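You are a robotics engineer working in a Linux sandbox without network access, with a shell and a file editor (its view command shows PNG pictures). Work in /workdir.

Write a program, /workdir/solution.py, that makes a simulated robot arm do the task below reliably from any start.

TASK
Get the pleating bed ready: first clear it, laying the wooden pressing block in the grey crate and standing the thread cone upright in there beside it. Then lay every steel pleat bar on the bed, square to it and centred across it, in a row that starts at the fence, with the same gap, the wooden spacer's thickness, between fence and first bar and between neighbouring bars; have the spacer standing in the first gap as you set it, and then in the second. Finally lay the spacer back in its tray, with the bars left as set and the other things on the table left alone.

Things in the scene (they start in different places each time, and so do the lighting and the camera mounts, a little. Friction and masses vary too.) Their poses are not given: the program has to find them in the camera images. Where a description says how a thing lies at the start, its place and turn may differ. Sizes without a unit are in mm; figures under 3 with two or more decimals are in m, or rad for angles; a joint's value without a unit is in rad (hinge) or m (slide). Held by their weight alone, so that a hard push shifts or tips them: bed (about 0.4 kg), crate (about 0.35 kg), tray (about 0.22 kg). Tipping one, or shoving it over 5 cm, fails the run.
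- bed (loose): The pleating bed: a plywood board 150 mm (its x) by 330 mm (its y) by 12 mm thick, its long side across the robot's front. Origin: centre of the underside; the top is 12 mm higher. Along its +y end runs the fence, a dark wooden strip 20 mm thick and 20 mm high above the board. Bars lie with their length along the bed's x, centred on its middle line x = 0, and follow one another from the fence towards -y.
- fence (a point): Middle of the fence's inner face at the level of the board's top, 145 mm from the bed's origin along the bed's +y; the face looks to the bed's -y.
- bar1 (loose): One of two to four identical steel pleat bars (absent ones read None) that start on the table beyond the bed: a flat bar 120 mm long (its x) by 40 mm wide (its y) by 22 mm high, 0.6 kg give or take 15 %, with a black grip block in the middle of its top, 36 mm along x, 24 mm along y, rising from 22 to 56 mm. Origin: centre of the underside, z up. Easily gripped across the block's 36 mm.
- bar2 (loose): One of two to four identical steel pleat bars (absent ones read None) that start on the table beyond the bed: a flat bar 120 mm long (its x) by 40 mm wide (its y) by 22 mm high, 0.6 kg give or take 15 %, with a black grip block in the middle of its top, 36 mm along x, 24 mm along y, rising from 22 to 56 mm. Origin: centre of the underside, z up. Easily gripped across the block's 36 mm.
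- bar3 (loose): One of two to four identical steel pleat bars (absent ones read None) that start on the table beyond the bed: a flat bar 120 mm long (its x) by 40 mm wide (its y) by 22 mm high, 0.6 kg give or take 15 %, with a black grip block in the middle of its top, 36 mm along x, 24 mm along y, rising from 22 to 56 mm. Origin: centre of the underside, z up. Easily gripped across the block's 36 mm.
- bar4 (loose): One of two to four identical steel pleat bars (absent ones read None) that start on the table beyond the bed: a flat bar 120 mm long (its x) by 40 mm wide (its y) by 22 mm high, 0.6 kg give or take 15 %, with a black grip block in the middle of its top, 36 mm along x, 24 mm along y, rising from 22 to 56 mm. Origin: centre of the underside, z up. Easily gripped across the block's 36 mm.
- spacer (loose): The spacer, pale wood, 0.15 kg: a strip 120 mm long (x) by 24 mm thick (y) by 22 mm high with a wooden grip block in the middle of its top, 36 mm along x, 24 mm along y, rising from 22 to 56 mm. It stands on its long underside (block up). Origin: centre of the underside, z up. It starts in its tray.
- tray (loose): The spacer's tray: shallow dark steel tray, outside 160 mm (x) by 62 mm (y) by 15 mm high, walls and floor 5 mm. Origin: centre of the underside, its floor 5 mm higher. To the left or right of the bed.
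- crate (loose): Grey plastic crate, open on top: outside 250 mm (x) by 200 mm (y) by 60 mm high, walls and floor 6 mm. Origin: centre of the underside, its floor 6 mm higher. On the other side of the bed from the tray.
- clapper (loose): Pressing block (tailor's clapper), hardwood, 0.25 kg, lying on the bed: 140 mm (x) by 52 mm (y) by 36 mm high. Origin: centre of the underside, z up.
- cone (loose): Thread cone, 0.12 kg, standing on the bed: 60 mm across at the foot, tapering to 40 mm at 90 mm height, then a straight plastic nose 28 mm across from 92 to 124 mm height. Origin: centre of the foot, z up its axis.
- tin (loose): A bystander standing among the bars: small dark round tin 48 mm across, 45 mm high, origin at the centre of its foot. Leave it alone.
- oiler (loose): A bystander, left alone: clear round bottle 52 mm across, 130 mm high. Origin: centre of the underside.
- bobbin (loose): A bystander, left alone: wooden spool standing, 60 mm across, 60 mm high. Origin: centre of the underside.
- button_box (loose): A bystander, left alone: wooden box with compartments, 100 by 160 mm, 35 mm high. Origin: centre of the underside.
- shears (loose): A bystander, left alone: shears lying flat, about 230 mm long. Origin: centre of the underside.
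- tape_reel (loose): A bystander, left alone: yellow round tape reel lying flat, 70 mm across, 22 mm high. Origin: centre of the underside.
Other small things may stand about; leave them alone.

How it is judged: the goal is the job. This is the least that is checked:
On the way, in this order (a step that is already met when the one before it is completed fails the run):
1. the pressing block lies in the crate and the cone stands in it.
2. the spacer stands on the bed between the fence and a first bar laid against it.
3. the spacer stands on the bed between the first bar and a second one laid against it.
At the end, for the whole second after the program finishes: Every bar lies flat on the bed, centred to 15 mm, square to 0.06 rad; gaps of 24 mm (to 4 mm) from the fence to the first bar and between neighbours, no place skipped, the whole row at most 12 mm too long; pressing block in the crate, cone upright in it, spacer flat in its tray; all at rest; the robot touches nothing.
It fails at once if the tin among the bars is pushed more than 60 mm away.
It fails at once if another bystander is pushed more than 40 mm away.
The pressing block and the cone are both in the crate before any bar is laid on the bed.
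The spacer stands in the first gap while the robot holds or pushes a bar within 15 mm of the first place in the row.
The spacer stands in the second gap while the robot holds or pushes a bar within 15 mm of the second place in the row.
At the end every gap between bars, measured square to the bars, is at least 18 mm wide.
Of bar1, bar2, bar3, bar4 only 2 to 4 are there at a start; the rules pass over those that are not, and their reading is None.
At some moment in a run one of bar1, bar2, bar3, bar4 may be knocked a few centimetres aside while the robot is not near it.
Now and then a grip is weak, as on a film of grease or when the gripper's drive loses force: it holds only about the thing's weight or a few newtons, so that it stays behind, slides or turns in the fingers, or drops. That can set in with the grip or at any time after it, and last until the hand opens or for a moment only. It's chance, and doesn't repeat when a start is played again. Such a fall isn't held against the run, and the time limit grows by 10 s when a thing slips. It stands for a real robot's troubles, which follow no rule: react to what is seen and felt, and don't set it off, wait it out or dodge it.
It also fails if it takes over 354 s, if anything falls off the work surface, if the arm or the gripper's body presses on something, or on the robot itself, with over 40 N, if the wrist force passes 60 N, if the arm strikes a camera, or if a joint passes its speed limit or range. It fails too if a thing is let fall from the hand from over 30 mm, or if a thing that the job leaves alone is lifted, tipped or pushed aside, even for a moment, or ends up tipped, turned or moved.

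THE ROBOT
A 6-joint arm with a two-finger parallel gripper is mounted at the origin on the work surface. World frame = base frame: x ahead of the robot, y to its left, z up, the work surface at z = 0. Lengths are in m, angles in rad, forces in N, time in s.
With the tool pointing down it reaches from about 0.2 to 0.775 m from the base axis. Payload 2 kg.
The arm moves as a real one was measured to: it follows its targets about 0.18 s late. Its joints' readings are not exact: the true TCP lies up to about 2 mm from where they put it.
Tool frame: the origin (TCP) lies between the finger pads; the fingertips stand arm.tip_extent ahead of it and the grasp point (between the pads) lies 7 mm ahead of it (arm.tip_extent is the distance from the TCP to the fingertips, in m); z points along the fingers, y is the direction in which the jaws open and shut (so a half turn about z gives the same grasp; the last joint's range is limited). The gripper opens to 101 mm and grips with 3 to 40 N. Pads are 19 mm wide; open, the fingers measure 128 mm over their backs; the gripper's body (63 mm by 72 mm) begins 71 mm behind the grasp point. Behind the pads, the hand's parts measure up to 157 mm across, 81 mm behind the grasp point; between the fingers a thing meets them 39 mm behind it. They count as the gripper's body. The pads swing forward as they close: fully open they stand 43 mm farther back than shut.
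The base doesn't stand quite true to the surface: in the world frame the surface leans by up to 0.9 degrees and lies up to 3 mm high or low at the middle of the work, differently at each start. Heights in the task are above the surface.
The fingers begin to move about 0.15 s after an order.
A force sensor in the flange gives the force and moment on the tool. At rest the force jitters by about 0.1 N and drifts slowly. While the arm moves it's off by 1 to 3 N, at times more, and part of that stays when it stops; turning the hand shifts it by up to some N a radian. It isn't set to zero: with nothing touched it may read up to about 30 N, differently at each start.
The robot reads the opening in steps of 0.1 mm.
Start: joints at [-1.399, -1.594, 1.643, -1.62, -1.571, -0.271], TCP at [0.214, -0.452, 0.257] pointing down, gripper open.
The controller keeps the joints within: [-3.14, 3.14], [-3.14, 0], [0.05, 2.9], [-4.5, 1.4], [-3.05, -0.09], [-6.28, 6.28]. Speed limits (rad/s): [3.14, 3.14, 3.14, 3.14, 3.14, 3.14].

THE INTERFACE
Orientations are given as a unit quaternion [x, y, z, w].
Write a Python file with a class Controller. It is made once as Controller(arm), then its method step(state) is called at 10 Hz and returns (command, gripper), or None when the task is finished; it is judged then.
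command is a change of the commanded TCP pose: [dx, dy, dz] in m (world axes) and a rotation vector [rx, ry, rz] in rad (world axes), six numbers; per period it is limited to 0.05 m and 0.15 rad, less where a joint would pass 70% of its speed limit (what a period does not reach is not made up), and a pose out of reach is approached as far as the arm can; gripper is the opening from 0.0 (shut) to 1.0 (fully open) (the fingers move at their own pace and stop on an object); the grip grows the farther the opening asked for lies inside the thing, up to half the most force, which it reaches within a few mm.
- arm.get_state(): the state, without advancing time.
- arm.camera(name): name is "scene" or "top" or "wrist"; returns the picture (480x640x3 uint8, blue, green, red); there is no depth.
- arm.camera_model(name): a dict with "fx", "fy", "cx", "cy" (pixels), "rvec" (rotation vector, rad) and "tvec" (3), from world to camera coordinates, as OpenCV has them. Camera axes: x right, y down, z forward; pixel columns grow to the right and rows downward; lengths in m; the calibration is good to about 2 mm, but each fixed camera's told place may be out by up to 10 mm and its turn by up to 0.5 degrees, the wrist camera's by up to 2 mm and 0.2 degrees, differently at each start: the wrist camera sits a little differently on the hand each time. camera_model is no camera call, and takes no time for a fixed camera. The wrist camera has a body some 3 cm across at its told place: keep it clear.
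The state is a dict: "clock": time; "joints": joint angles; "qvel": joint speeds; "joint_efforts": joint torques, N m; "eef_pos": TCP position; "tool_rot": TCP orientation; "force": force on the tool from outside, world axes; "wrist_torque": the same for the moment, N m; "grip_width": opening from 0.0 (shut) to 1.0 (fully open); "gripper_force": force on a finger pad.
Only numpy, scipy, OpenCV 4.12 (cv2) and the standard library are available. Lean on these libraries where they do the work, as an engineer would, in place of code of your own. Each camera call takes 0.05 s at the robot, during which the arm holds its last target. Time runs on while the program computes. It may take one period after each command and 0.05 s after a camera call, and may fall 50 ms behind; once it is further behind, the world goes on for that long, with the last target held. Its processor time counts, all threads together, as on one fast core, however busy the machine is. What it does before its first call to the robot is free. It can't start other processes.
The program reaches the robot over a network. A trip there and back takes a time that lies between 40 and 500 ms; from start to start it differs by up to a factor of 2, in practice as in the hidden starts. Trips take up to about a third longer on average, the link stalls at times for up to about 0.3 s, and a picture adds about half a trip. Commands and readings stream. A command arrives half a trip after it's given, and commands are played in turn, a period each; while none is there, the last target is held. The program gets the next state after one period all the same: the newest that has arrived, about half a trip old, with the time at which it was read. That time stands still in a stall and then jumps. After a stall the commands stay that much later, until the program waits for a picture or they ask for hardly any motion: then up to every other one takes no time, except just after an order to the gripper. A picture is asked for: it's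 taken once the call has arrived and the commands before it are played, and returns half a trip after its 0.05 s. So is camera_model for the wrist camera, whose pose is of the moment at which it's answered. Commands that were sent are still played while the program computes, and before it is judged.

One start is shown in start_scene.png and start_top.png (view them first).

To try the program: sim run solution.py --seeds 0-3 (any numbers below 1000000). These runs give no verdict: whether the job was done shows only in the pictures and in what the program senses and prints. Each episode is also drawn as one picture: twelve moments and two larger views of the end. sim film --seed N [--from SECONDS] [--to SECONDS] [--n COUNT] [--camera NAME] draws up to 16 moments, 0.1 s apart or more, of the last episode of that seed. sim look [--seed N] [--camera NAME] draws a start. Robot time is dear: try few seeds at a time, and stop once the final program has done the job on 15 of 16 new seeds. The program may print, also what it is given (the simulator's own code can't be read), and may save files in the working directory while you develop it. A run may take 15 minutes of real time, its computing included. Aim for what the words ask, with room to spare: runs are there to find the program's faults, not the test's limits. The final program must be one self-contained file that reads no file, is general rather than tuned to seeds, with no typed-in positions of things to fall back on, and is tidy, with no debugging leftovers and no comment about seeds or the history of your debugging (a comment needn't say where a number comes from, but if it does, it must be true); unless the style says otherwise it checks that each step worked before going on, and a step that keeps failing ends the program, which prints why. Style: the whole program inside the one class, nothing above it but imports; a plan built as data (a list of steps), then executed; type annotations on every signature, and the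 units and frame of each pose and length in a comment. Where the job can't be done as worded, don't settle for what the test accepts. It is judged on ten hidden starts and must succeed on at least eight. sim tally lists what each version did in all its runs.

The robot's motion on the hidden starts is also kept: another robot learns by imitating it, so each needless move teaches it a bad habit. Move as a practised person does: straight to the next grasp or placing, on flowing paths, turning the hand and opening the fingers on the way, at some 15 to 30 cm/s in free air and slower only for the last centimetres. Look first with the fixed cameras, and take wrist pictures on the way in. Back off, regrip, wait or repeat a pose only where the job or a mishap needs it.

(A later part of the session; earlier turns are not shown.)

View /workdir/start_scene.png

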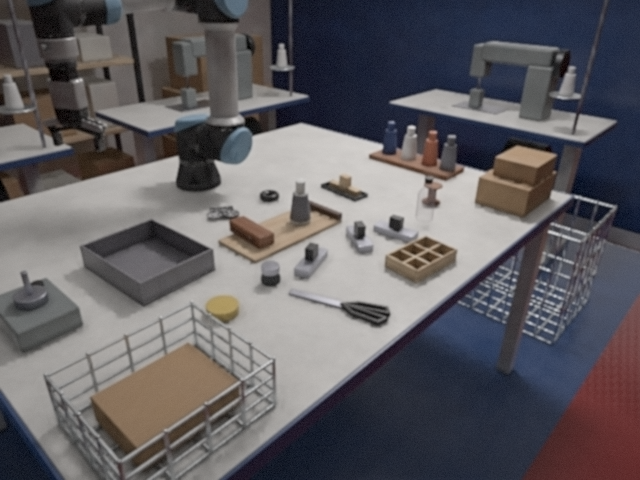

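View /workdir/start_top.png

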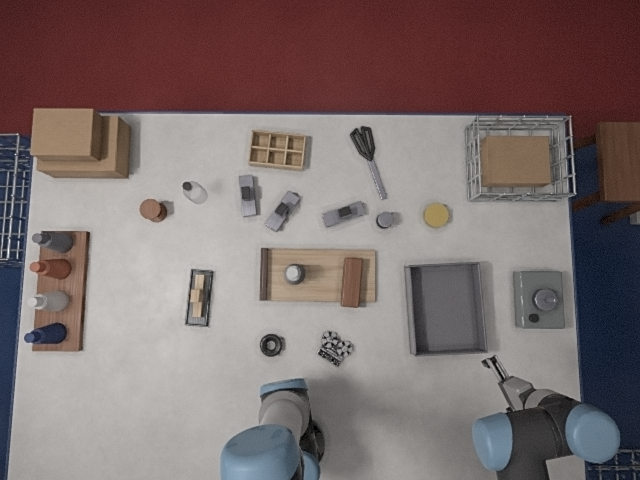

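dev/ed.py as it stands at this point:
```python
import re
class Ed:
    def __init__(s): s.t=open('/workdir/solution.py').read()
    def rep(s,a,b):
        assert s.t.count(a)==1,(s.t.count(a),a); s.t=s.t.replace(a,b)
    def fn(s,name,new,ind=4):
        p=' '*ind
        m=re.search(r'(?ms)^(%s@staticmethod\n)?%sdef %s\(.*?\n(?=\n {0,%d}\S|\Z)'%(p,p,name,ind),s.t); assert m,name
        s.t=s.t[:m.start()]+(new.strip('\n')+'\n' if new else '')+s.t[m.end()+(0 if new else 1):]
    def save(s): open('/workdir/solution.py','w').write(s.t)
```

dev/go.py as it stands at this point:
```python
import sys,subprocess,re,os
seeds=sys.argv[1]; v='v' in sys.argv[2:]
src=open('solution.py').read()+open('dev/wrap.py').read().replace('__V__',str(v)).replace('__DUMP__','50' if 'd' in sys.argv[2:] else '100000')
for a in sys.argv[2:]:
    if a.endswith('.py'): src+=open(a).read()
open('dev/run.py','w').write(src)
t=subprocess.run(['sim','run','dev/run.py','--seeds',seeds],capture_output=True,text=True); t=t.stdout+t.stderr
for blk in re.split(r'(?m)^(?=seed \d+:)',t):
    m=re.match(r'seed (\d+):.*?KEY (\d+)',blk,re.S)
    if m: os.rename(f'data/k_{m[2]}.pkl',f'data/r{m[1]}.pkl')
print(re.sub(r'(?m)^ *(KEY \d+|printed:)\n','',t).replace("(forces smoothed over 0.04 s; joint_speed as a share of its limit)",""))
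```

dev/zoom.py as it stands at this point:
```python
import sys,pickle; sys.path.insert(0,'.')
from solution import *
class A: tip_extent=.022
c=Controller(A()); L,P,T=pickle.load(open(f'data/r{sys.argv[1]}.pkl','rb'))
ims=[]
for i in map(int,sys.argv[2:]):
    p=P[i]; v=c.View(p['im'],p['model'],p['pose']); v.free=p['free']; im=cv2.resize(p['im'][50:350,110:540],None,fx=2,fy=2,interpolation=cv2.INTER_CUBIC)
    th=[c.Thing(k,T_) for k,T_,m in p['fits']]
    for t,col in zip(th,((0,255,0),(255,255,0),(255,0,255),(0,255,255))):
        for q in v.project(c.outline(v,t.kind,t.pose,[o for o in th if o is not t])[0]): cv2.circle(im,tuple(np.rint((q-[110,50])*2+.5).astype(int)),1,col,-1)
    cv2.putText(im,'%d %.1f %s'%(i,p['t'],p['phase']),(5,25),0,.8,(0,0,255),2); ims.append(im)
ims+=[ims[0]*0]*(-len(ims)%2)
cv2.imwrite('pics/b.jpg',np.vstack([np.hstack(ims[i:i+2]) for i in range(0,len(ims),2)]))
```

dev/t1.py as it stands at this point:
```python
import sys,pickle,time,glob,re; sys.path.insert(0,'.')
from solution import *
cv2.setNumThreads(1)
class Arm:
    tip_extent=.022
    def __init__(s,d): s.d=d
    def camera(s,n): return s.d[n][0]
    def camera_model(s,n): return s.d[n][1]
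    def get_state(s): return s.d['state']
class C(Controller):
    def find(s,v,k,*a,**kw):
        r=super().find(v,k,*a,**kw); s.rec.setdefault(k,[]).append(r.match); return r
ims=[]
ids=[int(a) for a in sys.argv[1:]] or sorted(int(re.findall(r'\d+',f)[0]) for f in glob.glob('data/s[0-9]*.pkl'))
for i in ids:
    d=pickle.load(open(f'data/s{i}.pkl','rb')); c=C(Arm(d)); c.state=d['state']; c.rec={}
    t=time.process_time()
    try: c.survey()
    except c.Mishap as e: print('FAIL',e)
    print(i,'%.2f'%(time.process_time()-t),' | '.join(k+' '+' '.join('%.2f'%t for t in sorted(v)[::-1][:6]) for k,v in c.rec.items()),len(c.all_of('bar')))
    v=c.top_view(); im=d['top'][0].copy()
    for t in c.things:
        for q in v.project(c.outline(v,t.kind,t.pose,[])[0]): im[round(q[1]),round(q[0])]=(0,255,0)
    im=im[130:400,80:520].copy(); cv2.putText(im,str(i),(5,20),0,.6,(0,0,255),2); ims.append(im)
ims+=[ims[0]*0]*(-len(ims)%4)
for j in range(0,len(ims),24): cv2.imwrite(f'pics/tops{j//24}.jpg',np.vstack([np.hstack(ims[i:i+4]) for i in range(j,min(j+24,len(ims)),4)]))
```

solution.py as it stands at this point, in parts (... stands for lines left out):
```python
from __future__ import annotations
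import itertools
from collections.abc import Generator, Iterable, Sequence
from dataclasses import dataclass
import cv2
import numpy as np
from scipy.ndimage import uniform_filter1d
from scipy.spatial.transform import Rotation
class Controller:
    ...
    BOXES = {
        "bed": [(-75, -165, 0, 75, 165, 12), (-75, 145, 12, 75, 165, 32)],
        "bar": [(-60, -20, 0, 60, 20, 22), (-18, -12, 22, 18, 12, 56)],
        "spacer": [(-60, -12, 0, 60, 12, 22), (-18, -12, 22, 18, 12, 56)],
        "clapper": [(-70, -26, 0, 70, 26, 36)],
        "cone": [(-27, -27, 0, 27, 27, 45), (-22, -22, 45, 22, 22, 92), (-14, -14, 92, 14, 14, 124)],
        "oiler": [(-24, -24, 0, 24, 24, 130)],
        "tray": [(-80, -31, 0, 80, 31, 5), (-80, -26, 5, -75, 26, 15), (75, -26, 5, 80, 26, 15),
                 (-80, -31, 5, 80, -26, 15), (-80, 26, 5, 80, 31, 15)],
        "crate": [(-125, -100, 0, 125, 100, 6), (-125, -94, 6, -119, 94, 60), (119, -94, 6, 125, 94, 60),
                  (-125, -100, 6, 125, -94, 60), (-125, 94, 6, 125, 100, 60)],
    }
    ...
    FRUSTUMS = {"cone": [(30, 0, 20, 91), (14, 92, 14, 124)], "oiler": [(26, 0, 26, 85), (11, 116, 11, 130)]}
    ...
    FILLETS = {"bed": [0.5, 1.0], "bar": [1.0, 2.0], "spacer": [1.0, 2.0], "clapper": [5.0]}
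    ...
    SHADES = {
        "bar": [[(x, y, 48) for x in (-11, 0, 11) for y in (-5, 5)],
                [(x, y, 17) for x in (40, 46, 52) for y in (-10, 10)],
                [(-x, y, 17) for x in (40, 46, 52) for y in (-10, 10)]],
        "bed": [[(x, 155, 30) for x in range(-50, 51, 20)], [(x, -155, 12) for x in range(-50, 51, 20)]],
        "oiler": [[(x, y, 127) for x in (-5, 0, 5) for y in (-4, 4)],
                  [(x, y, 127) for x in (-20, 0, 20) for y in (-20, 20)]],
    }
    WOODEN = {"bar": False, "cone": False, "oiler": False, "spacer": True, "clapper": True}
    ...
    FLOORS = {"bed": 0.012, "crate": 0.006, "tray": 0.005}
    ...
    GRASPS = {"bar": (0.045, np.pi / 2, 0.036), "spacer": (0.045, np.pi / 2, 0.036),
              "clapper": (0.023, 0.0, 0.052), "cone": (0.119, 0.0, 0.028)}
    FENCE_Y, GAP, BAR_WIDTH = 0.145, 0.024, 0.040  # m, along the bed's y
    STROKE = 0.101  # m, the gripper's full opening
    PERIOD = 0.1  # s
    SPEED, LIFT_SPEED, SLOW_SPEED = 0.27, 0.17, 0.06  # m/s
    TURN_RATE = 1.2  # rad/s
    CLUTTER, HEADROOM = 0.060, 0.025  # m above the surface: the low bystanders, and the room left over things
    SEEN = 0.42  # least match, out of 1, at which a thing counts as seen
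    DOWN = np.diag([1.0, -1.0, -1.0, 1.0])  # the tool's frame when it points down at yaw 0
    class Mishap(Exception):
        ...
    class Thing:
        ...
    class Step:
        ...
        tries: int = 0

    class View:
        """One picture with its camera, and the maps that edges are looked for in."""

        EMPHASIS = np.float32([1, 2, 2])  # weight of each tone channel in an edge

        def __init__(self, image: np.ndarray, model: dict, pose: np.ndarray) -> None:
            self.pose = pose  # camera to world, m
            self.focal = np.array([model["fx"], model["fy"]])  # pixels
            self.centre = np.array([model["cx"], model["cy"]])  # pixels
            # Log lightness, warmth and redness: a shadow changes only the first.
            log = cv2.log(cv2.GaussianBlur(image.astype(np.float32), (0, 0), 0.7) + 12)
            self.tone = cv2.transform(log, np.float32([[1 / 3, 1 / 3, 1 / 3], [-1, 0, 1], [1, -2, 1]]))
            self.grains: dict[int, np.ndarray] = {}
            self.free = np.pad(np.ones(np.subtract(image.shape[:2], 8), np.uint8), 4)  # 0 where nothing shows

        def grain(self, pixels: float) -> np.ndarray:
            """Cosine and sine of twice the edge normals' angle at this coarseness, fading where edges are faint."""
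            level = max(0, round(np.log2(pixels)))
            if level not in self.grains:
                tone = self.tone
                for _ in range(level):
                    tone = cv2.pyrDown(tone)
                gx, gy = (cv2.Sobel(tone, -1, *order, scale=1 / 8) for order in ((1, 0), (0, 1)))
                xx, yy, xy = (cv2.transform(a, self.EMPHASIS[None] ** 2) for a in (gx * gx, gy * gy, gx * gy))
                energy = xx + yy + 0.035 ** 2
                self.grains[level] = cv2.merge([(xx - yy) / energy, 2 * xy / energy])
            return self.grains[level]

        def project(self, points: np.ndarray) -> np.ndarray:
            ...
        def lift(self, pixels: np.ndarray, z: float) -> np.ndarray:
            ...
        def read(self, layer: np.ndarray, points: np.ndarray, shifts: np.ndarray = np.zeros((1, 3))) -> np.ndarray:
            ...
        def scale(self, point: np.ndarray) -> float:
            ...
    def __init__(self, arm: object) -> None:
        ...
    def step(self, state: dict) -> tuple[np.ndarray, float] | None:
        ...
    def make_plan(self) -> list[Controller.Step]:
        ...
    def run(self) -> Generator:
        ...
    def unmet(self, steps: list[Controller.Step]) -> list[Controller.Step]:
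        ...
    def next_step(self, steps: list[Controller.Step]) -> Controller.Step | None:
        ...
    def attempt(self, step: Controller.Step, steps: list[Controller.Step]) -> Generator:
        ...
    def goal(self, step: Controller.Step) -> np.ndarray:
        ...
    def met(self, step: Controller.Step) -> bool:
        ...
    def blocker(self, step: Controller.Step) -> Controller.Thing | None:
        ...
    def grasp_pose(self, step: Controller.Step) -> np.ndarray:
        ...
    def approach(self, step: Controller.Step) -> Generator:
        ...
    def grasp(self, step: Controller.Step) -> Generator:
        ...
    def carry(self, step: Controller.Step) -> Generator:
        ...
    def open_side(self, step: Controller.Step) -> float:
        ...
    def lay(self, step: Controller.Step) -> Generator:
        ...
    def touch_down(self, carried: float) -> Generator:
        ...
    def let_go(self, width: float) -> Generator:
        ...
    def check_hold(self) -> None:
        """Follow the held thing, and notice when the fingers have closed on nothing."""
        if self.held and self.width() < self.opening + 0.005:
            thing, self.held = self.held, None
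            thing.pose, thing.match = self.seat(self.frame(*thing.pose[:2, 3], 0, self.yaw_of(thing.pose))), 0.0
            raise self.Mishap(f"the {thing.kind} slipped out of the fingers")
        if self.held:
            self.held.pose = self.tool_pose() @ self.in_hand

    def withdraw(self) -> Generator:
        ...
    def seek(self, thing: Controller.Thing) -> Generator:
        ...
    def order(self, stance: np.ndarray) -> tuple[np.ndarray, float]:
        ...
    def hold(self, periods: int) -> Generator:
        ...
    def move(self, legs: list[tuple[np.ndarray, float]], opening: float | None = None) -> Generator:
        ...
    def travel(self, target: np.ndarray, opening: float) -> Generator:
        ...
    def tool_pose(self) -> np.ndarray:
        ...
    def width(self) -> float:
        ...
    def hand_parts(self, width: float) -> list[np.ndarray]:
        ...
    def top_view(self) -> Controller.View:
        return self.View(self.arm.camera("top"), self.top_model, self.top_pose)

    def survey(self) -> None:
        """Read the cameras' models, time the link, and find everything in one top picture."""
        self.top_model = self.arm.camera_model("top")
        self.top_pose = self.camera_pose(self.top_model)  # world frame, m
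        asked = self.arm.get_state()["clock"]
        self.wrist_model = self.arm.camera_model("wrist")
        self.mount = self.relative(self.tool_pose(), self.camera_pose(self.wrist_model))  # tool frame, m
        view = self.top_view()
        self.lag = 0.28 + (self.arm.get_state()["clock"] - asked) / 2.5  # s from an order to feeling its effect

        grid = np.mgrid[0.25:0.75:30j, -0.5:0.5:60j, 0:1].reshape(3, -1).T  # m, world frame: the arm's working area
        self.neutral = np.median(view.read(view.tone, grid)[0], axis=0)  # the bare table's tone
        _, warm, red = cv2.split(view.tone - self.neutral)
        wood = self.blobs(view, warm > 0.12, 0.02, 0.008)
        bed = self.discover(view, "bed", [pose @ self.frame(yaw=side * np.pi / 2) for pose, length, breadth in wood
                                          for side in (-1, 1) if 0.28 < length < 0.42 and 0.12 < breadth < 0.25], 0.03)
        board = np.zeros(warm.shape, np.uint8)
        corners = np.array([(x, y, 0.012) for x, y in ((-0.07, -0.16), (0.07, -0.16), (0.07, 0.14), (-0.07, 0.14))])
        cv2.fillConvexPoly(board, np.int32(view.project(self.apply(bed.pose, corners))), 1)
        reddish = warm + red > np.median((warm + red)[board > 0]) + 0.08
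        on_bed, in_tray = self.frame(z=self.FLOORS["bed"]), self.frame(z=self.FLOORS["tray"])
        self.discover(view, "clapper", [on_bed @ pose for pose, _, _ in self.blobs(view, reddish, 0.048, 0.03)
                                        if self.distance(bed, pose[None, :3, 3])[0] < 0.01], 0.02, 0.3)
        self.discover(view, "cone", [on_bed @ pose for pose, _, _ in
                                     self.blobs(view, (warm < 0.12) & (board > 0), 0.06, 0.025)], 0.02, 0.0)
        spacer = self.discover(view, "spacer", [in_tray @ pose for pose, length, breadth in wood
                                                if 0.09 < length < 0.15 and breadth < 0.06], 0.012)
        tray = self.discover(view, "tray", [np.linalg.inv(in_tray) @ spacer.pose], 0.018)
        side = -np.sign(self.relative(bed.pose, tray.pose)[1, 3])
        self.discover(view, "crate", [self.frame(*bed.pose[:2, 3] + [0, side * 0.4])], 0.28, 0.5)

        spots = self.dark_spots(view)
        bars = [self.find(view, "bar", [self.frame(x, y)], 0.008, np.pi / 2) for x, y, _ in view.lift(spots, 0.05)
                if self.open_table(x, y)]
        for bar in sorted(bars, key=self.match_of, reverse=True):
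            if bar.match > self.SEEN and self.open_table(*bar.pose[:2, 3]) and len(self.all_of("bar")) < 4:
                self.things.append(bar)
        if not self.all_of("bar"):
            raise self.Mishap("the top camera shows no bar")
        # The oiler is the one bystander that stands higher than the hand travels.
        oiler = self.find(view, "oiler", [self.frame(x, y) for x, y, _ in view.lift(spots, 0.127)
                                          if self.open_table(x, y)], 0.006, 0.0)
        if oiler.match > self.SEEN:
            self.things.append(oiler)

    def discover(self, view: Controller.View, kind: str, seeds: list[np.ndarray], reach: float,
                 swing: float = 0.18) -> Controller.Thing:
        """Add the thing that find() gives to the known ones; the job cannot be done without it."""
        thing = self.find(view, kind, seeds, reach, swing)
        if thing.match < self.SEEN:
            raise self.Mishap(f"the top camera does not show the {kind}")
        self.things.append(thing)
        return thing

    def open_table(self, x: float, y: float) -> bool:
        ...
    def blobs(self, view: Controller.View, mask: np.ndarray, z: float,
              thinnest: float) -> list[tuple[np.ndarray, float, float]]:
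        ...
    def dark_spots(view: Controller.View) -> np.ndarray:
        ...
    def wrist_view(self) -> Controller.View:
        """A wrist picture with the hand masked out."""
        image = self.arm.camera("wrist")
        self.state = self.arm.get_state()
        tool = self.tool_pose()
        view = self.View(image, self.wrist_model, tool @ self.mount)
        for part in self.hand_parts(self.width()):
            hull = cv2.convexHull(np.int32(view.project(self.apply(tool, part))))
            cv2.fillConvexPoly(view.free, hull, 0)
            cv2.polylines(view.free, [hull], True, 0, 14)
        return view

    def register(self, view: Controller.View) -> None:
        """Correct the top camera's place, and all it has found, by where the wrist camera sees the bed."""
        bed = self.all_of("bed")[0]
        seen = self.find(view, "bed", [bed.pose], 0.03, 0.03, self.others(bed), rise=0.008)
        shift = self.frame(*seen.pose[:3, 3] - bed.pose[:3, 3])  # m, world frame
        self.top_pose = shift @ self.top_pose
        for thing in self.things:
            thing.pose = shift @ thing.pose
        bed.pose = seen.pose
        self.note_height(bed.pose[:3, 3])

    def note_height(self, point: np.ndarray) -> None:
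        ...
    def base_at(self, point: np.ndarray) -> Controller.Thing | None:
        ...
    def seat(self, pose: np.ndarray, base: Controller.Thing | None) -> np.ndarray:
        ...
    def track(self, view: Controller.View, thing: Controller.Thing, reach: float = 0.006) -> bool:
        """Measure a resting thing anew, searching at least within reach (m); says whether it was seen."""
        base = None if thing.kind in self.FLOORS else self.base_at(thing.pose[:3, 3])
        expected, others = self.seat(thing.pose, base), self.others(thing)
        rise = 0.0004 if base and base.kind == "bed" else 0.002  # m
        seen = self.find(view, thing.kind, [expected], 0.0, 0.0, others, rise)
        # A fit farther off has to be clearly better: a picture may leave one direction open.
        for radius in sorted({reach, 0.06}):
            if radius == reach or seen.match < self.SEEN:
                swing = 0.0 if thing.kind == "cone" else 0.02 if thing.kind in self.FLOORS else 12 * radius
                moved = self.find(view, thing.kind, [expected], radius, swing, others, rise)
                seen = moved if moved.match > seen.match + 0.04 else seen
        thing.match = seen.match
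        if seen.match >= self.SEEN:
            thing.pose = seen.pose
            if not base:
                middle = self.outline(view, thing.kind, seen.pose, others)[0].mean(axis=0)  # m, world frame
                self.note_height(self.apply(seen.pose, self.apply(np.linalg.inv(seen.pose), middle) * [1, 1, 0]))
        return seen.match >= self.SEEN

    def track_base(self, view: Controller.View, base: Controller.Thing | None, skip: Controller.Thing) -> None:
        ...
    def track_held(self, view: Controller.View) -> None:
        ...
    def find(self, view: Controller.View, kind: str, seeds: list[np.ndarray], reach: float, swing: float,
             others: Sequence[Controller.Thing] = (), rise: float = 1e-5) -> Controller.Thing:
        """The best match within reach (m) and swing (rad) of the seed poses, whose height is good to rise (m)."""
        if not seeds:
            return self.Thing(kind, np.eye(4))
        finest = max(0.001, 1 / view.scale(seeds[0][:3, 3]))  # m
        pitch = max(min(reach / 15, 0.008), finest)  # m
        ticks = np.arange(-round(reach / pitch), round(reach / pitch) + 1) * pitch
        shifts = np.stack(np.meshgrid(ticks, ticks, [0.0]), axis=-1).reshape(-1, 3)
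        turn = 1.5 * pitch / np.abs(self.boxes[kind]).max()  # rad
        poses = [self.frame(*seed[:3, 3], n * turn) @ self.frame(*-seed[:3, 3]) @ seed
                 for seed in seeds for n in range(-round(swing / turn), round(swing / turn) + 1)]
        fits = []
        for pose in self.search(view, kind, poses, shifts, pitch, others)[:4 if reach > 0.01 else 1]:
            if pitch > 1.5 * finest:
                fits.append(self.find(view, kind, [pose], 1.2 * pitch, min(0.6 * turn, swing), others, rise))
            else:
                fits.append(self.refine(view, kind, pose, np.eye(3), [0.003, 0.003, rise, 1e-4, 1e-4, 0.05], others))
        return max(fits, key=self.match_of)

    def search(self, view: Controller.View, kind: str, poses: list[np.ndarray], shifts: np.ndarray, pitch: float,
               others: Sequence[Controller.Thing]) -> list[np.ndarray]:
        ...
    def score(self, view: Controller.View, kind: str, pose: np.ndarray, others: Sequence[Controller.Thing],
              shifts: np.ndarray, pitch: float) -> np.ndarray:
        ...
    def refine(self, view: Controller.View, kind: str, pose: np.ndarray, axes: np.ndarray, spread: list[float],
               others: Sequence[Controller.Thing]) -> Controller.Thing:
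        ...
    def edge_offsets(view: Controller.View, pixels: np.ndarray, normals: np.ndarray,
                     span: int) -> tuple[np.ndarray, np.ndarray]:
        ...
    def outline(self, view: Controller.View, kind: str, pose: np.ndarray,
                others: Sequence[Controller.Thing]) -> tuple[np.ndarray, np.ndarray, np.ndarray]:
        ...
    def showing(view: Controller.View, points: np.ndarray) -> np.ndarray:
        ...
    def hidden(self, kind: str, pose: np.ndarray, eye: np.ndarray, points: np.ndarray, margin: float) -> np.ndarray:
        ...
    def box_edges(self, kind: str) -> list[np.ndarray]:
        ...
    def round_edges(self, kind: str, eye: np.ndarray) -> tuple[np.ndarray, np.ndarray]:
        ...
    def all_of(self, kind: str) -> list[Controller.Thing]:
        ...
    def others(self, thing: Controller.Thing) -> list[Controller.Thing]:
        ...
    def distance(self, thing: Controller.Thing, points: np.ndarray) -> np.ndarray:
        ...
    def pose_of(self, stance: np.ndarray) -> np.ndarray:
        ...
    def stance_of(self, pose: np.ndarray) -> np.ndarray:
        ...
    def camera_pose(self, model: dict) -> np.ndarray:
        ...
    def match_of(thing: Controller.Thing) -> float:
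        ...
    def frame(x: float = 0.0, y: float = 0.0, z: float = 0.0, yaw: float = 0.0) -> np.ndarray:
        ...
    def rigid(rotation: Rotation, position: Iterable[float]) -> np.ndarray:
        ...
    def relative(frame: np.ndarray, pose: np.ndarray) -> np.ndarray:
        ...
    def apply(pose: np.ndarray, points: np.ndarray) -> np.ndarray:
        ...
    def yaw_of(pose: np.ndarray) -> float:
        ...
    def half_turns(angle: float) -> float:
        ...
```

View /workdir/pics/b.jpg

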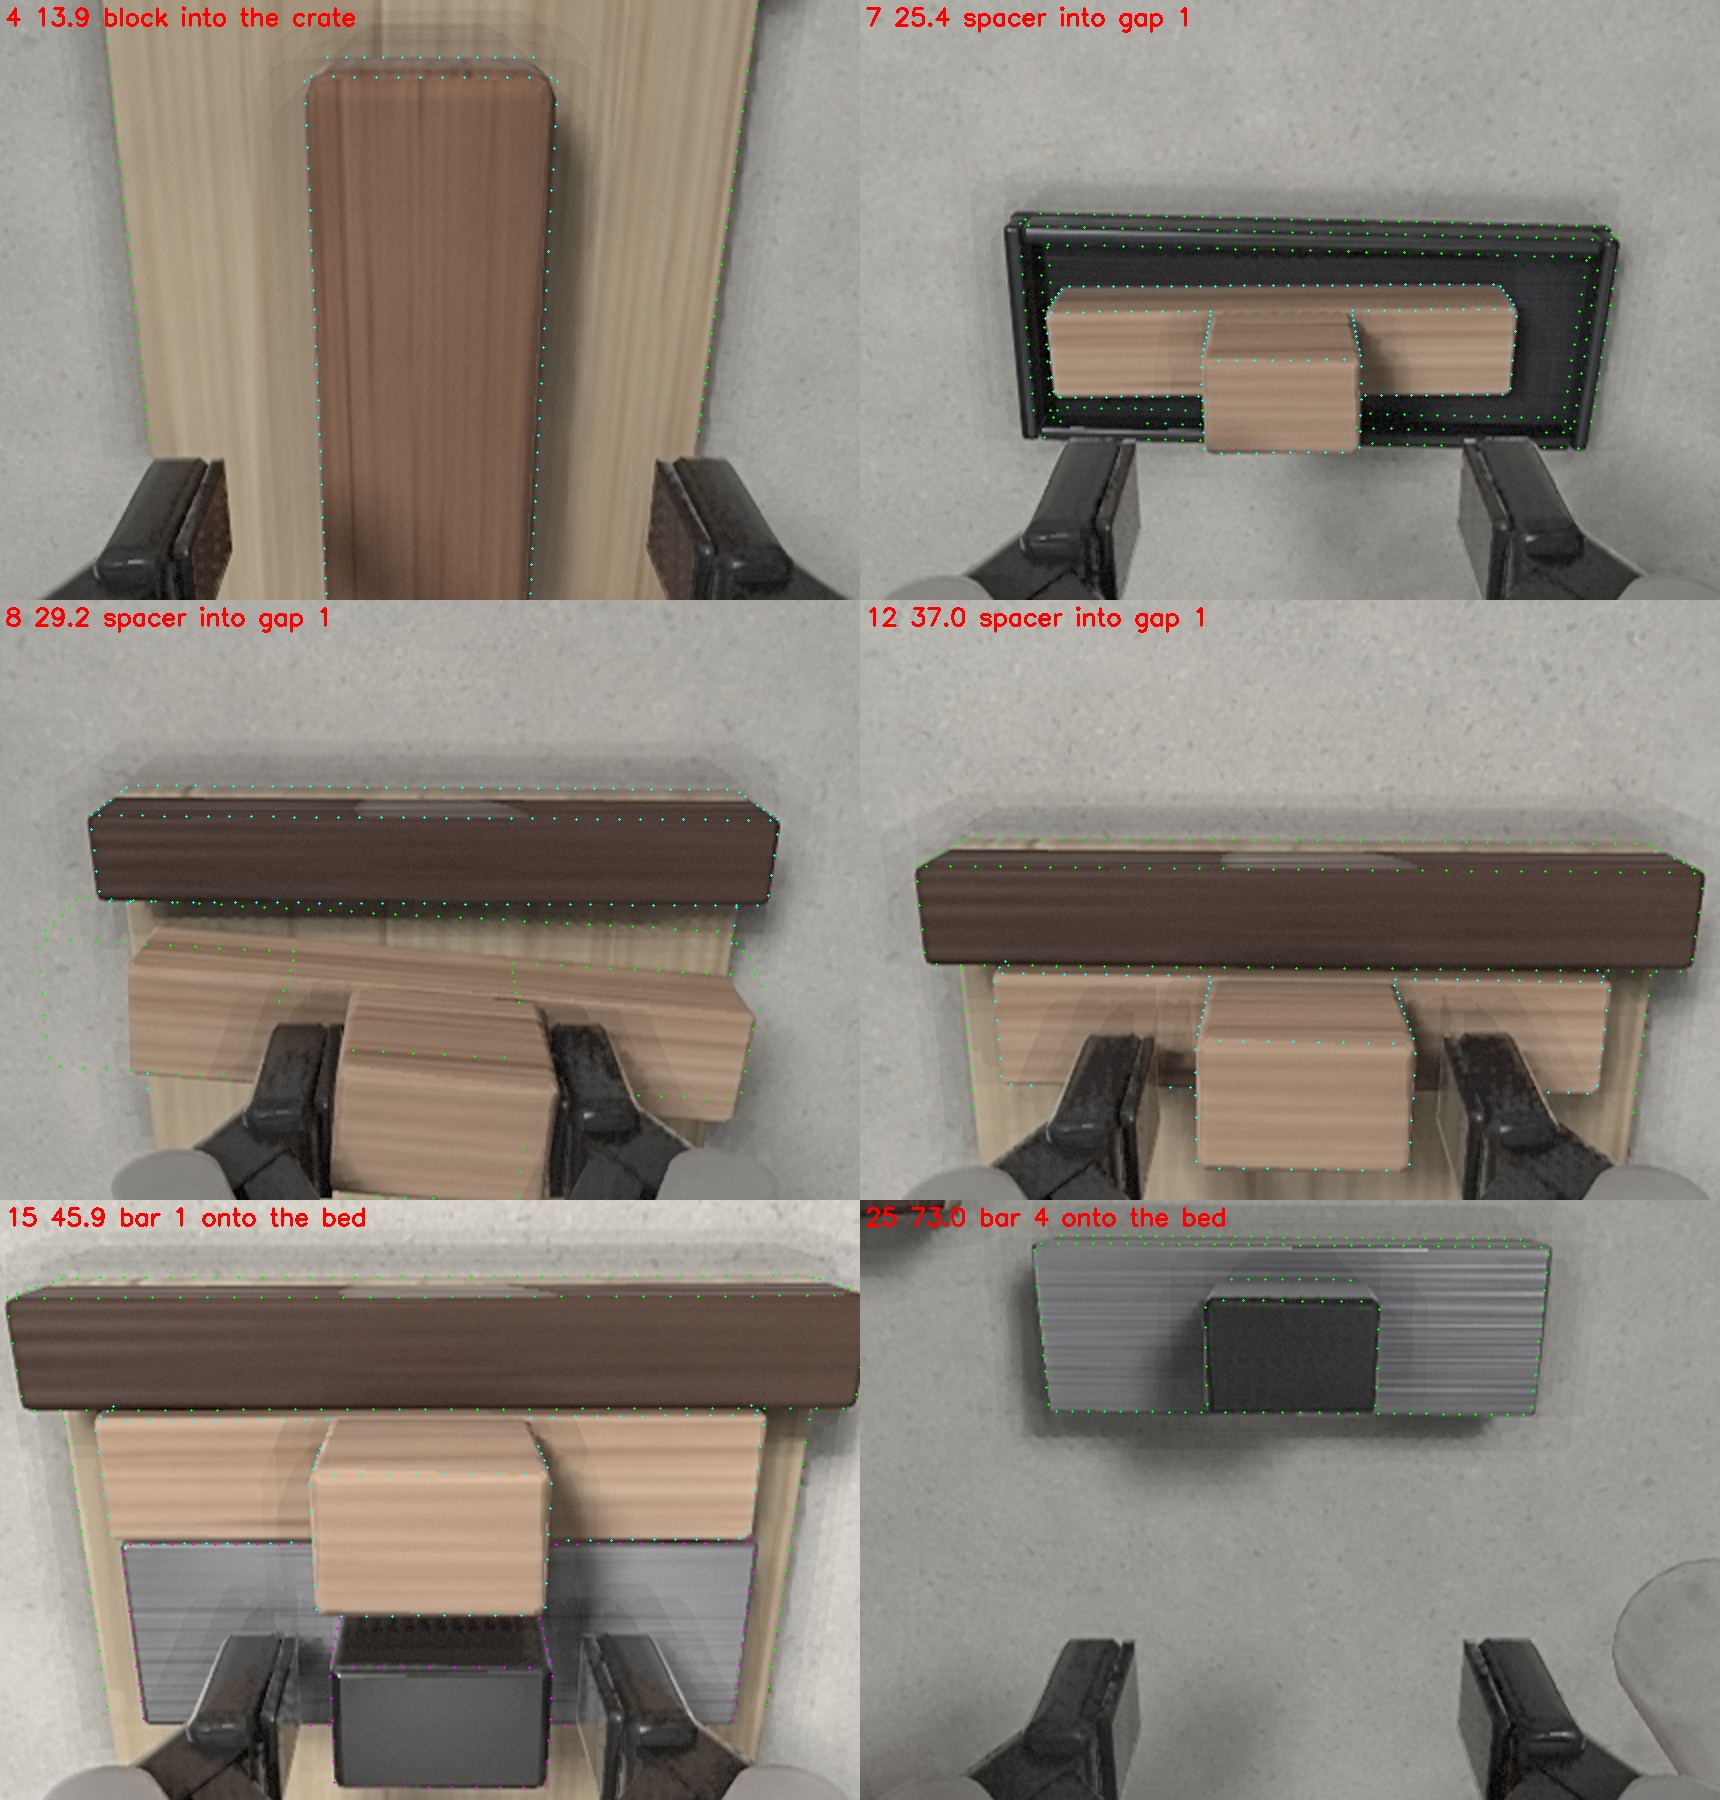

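```bash
cd /workdir; cat > dev/e2.py <<'E'
from ed import Ed
e=Ed()
e.rep("model: dict, pose: np.ndarray) -> None:\n            self.pose = pose  # camera to world, m\n","model: dict, pose: np.ndarray, faint: float) -> None:\n            self.pose = pose  # camera to world, m\n            self.faint = faint  # change of tone per pixel that may be mere texture\n")
e.rep("0.035 ** 2","self.faint ** 2")
e.rep("self.top_model, self.top_pose)","self.top_model, self.top_pose, 0.022)")
e.rep("self.wrist_model, tool @ self.mount)","self.wrist_model, tool @ self.mount, 0.035)")
e.rep('''        shifts = np.stack(np.meshgrid(ticks, ticks, [0.0]), axis=-1).reshape(-1, 3)
''','''        fine = pitch < 1.5 * finest
        levels = np.linspace(-2, 2, 5) * rise if fine and reach and rise > 0.001 else [0.0]
        shifts = np.stack(np.meshgrid(ticks, ticks, levels), axis=-1).reshape(-1, 3)
''')
e.rep('''            if pitch > 1.5 * finest:
                fits.append(self.find(view, kind, [pose], 1.2 * pitch, min(0.6 * turn, swing), others, rise))
            else:
                fits.append(self.refine(view, kind, pose, np.eye(3), [0.003, 0.003, rise, 1e-4, 1e-4, 0.05], others))
''','''            if fine:
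                fits.append(self.refine(view, kind, pose, np.eye(3), [0.003, 0.003, rise, 1e-4, 1e-4, 0.05], others))
            else:
                fits.append(self.find(view, kind, [pose], 1.2 * pitch, min(0.6 * turn, swing), others, rise))
''')
e.rep('''        rise = 0.0004 if base and base.kind == "bed" else 0.002  # m''','''        rise = 0.001 if thing.kind == "bed" else 0.0004 if base and base.kind == "bed" else 0.003  # m''')
e.rep("rise=0.008","rise=0.003")
e.rep("self.seat(self.frame(*thing.pose[:2, 3], 0, self.yaw_of(thing.pose))), 0.0","self.seat(thing.pose, self.base_at(thing.pose[:3, 3])), 0.0")
a=e.t.index("        # The oiler is the one"); b=e.t.index("\n    def discover")
blk=e.t[a:b]; e.t=e.t[:a]+e.t[b:]
e.rep("        spots = self.dark_spots(view)\n","        spots = self.dark_spots(view)\n"+blk)
e.save()
E
(cd dev; python3 e2.py); sed -i "s/p\['model'\],p\['pose'\])/p['model'],p['pose'],.03)/" dev/show.py dev/zoom.py
sed -i "s/s.rec.setdefault(k,\[\]).append(r.match); return r/s.rec.setdefault(k,[]).append(r.match); s.all=getattr(s,'all',[])+[r]; return r/; s/^    im=im\[130/    for t in c.all:\n        if t.kind=='bar' and t.match>.3 and t not in c.things: cv2.circle(im,tuple(v.project(t.pose[:3,3]).astype(int)),8,(0,0,255),1)\n    im=im[130/; s/sorted(v)\[::-1\]\[:6\]/sorted(v)[::-1][:6 if k=='bar' else 1]/" dev/t1.py
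cat > dev/lg.py <<'E'
import pickle,sys,numpy as np
np.set_printoptions(precision=1,suppress=True,linewidth=200,floatmode='fixed')
L,P,T=pickle.load(open(f'data/r{sys.argv[1]}.pkl','rb'))
for s,c,g,ph,h in L:
    if float(sys.argv[2])<=s['clock']<=float(sys.argv[3]): print('%.2f'%s['clock'],c[:3]*1e3,s['eef_pos']*1e3,s['force'],'w %.1f/%.0f f %.1f'%(s['grip_width']*101,g*1e3,s['gripper_force']),h)
E
python3 dev/lg.py 0 108 110; python3 dev/t1.py; python3 dev/go.py 1-4
```

View /workdir/pics/tops0.jpg

```text
108.07 [581.4 281.9  47.0] [581.4 281.8  53.5] [  7.5  -8.5 -11.1] w 60.0/24 f 0.0 None
108.17 [581.4 281.9  47.0] [581.3 281.8  49.4] [  7.2  -9.1 -10.2] w 60.0/24 f 0.0 None
108.27 [581.4 281.9  47.0] [581.4 281.8  47.8] [  7.1  -8.5 -10.6] w 60.0/24 f 0.0 None
108.37 [581.4 281.9  47.0] [581.4 281.9  47.2] [  6.9  -8.5 -10.3] w 50.7/24 f 0.0 None
108.47 [581.4 281.9  47.0] [581.4 281.8  47.0] [  5.3 -15.1  -6.9] w 38.2/24 f 2.0 None
108.57 [581.4 281.9  49.4] [581.6 281.9  47.2] [ 6.5 -9.8 -7.1] w 35.7/24 f 20.9 bar
108.67 [581.4 281.9  56.7] [581.6 281.9  47.2] [ 6.4 -9.7 -7.3] w 35.7/24 f 20.9 bar
108.77 [581.4 281.9  68.8] [581.4 281.9  47.4] [  6.9  -8.7 -11.9] w 35.8/24 f 18.7 bar
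108.87 [581.4 281.9  85.2] [581.2 281.9  49.6] [  7.5  -8.6 -12.7] w 35.8/24 f 16.8 bar
108.97 [581.4 281.9 102.2] [581.2 281.9  55.7] [  7.0  -8.2 -12.3] w 35.8/24 f 13.6 bar
109.07 [581.2 281.1 118.7] [581.3 281.9  66.2] [  7.6  -8.3 -12.6] w 35.5/24 f 15.6 bar
109.17 [578.9 274.0 131.0] [581.4 281.9  80.4] [  7.3  -7.9 -10.3] w 33.9/24 f 0.0 bar
109.27 [579.3 275.4 127.6] [581.6 281.7  96.5] [  7.9  -8.4 -10.9] w 24.0/24 f 0.0 None
109.37 [580.0 277.6 122.1] [581.2 280.2 112.2] [  8.0  -7.9 -11.3] w 24.0/24 f 0.0 None
109.47 [580.8 279.9 116.5] [580.3 277.0 123.3] [  7.1  -9.4 -10.1] w 24.0/24 f 0.0 None
109.57 [581.4 281.7 111.8] [579.9 276.3 125.6] [ 6.7 -8.8 -9.9] w 24.0/60 f 0.0 None
109.67 [581.4 281.8 111.5] [580.1 277.4 122.8] [  7.3  -9.0 -10.2] w 24.0/60 f 0.0 None
109.77 [581.4 281.8 111.5] [580.6 279.2 118.2] [  7.1  -8.8 -10.3] w 24.0/60 f 0.0 None
109.87 [581.4 282.0 109.1] [581.0 280.7 114.2] [  6.7  -8.9 -11.2] w 33.3/60 f 0.0 None
0 2.23 bed 0.88 | clapper 0.82 | cone 0.75 | spacer 0.72 | tray 0.80 | crate 0.80 | oiler 0.76 | bar 0.77 0.67 0.64 0.62 0.29 0.27 4
1 1.99 bed 0.89 | clapper 0.85 | cone 0.74 | spacer 0.79 | tray 0.88 | crate 0.89 | oiler 0.76 | bar 0.72 0.71 0.35 0.27 0.26 0.24 2
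2 2.17 bed 0.86 | clapper 0.83 | cone 0.75 | spacer 0.85 | tray 0.93 | crate 0.83 | oiler 0.77 | bar 0.74 0.69 0.47 0.26 0.26 0.25 3
3 2.32 bed 0.81 | clapper 0.71 | cone 0.83 | spacer 0.75 | tray 0.83 | crate 0.78 | oiler 0.75 | bar 0.72 0.71 0.61 0.54 0.27 0.25 4
4 2.07 bed 0.89 | clapper 0.84 | cone 0.79 | spacer 0.73 | tray 0.89 | crate 0.84 | oiler 0.73 | bar 0.79 0.72 0.72 0.70 0.35 0.27 4
5 2.11 bed 0.88 | clapper 0.75 | cone 0.76 | spacer 0.81 | tray 0.90 | crate 0.72 | oiler 0.78 | bar 0.82 0.82 0.32 0.25 0.23 0.23 2
6 1.89 bed 0.91 | clapper 0.84 | cone 0.73 | spacer 0.81 | tray 0.81 | crate 0.83 | oiler 0.76 | bar 0.69 0.68 0.62 0.60 0.32 0.26 4
7 2.19 bed 0.90 | clapper 0.74 | cone 0.79 | spacer 0.67 | tray 0.82 | crate 0.86 | oiler 0.74 | bar 0.72 0.64 0.53 0.35 0.29 0.24 3
8 1.81 bed 0.90 | clapper 0.74 | cone 0.88 | spacer 0.70 | tray 0.86 | crate 0.82 | oiler 0.80 | bar 0.76 0.76 0.32 0.27 0.22 0.20 2
9 1.98 bed 0.87 | clapper 0.85 | cone 0.71 | spacer 0.78 | tray 0.92 | crate 0.78 | oiler 0.74 | bar 0.79 0.64 0.40 0.25 0.24 0.23 2
10 2.01 bed 0.85 | clapper 0.78 | cone 0.72 | spacer 0.73 | tray 0.74 | crate 0.77 | oiler 0.71 | bar 0.77 0.74 0.73 0.30 0.26 0.23 3
11 1.67 bed 0.90 | clapper 0.77 | cone 0.77 | spacer 0.75 | tray 0.91 | crate 0.88 | oiler 0.73 | bar 0.68 0.68 0.29 0.24 0.23 0.22 2
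12 2.13 bed 0.89 | clapper 0.82 | cone 0.82 | spacer 0.83 | tray 0.94 | crate 0.78 | oiler 0.67 | bar 0.64 0.57 0.54 0.39 0.36 0.30 3
13 2.12 bed 0.87 | clapper 0.81 | cone 0.76 | spacer 0.58 | tray 0.74 | crate 0.79 | oiler 0.72 | bar 0.66 0.61 0.57 0.32 0.32 0.27 3
14 2.13 bed 0.86 | clapper 0.74 | cone 0.71 | spacer 0.85 | tray 0.90 | crate 0.83 | oiler 0.78 | bar 0.69 0.65 0.55 0.51 0.30 0.26 4
15 1.61 bed 0.89 | clapper 0.81 | cone 0.83 | spacer 0.78 | tray 0.79 | crate 0.76 | oiler 0.75 | bar 0.69 0.58 0.54 0.19 0.18 0.18 3
16 1.74 bed 0.89 | clapper 0.80 | cone 0.73 | spacer 0.86 | tray 0.90 | crate 0.78 | oiler 0.75 | bar 0.70 0.68 0.66 0.58 0.30 0.30 4
17 1.89 bed 0.87 | clapper 0.76 | cone 0.76 | spacer 0.83 | tray 0.94 | crate 0.81 | oiler 0.77 | bar 0.79 0.67 0.58 0.34 0.25 0.21 3
18 1.95 bed 0.88 | clapper 0.81 | cone 0.83 | spacer 0.80 | tray 0.93 | crate 0.83 | oiler 0.75 | bar 0.73 0.71 0.38 0.22 0.22 0.21 2
19 1.65 bed 0.82 | clapper 0.81 | cone 0.76 | spacer 0.72 | tray 0.83 | crate 0.86 | oiler 0.75 | bar 0.72 0.60 0.36 0.29 0.23 0.22 2
20 1.87 bed 0.85 | clapper 0.86 | cone 0.83 | spacer 0.70 | tray 0.80 | crate 0.84 | oiler 0.78 | bar 0.77 0.73 0.69 0.67 0.24 0.22 4
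21 1.81 bed 0.88 | clapper 0.79 | cone 0.72 | spacer 0.78 | tray 0.92 | crate 0.73 | oiler 0.76 | bar 0.60 0.58 0.31 0.28 0.22 0.22 2
22 2.17 bed 0.87 | clapper 0.81 | cone 0.72 | spacer 0.69 | tray 0.81 | crate 0.86 | oiler 0.74 | bar 0.72 0.72 0.65 0.53 0.35 0.29 4
23 1.78 bed 0.89 | clapper 0.83 | cone 0.83 | spacer 0.79 | tray 0.88 | crate 0.77 | oiler 0.83 | bar 0.67 0.64 0.31 0.25 0.25 0.24 2
seed 1: ran (61.38 s, 2.3 s of it while the program computed)
  peaks : {'wrist_N': 14.94, 'joint_speed': 0.47}
    Done: the bed is ready.
seed 2: ran (70.81 s, 2.81 s of it while the program computed)
  peaks : {'wrist_N': 14.94, 'joint_speed': 0.46}
    Done: the bed is ready.
seed 3: ran (81.61 s, 3.25 s of it while the program computed)
  peaks : {'wrist_N': 18.12, 'joint_speed': 0.26}
    32.6 s, bar 1 onto the bed: the bar slipped out of the fingers.
    Done: the bed is ready.
seed 4: ran (101.67 s, 3.31 s of it while the program computed)
  peaks : {'wrist_N': 14.76, 'joint_speed': 0.37}
    6.1 s, cone into the crate: the cone slipped out of the fingers.
    67.7 s, bar 4 onto the bed: the place is not as it was left.
    93.4 s, bar 2 onto the bed: the place is not as it was left.
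    100.2 s, bar 1 onto the bed: the bar is not where it was expected.
    Stopped: 'bar 1 onto the bed' keeps failing.
seed 1 drawn, picture: /workdir/pics/film_32_1.png
seed 2 drawn, picture: /workdir/pics/film_32_2.png
seed 3 drawn, picture: /workdir/pics/film_32_3.png
seed 4 drawn, picture: /workdir/pics/film_32_4.png
4 run
```

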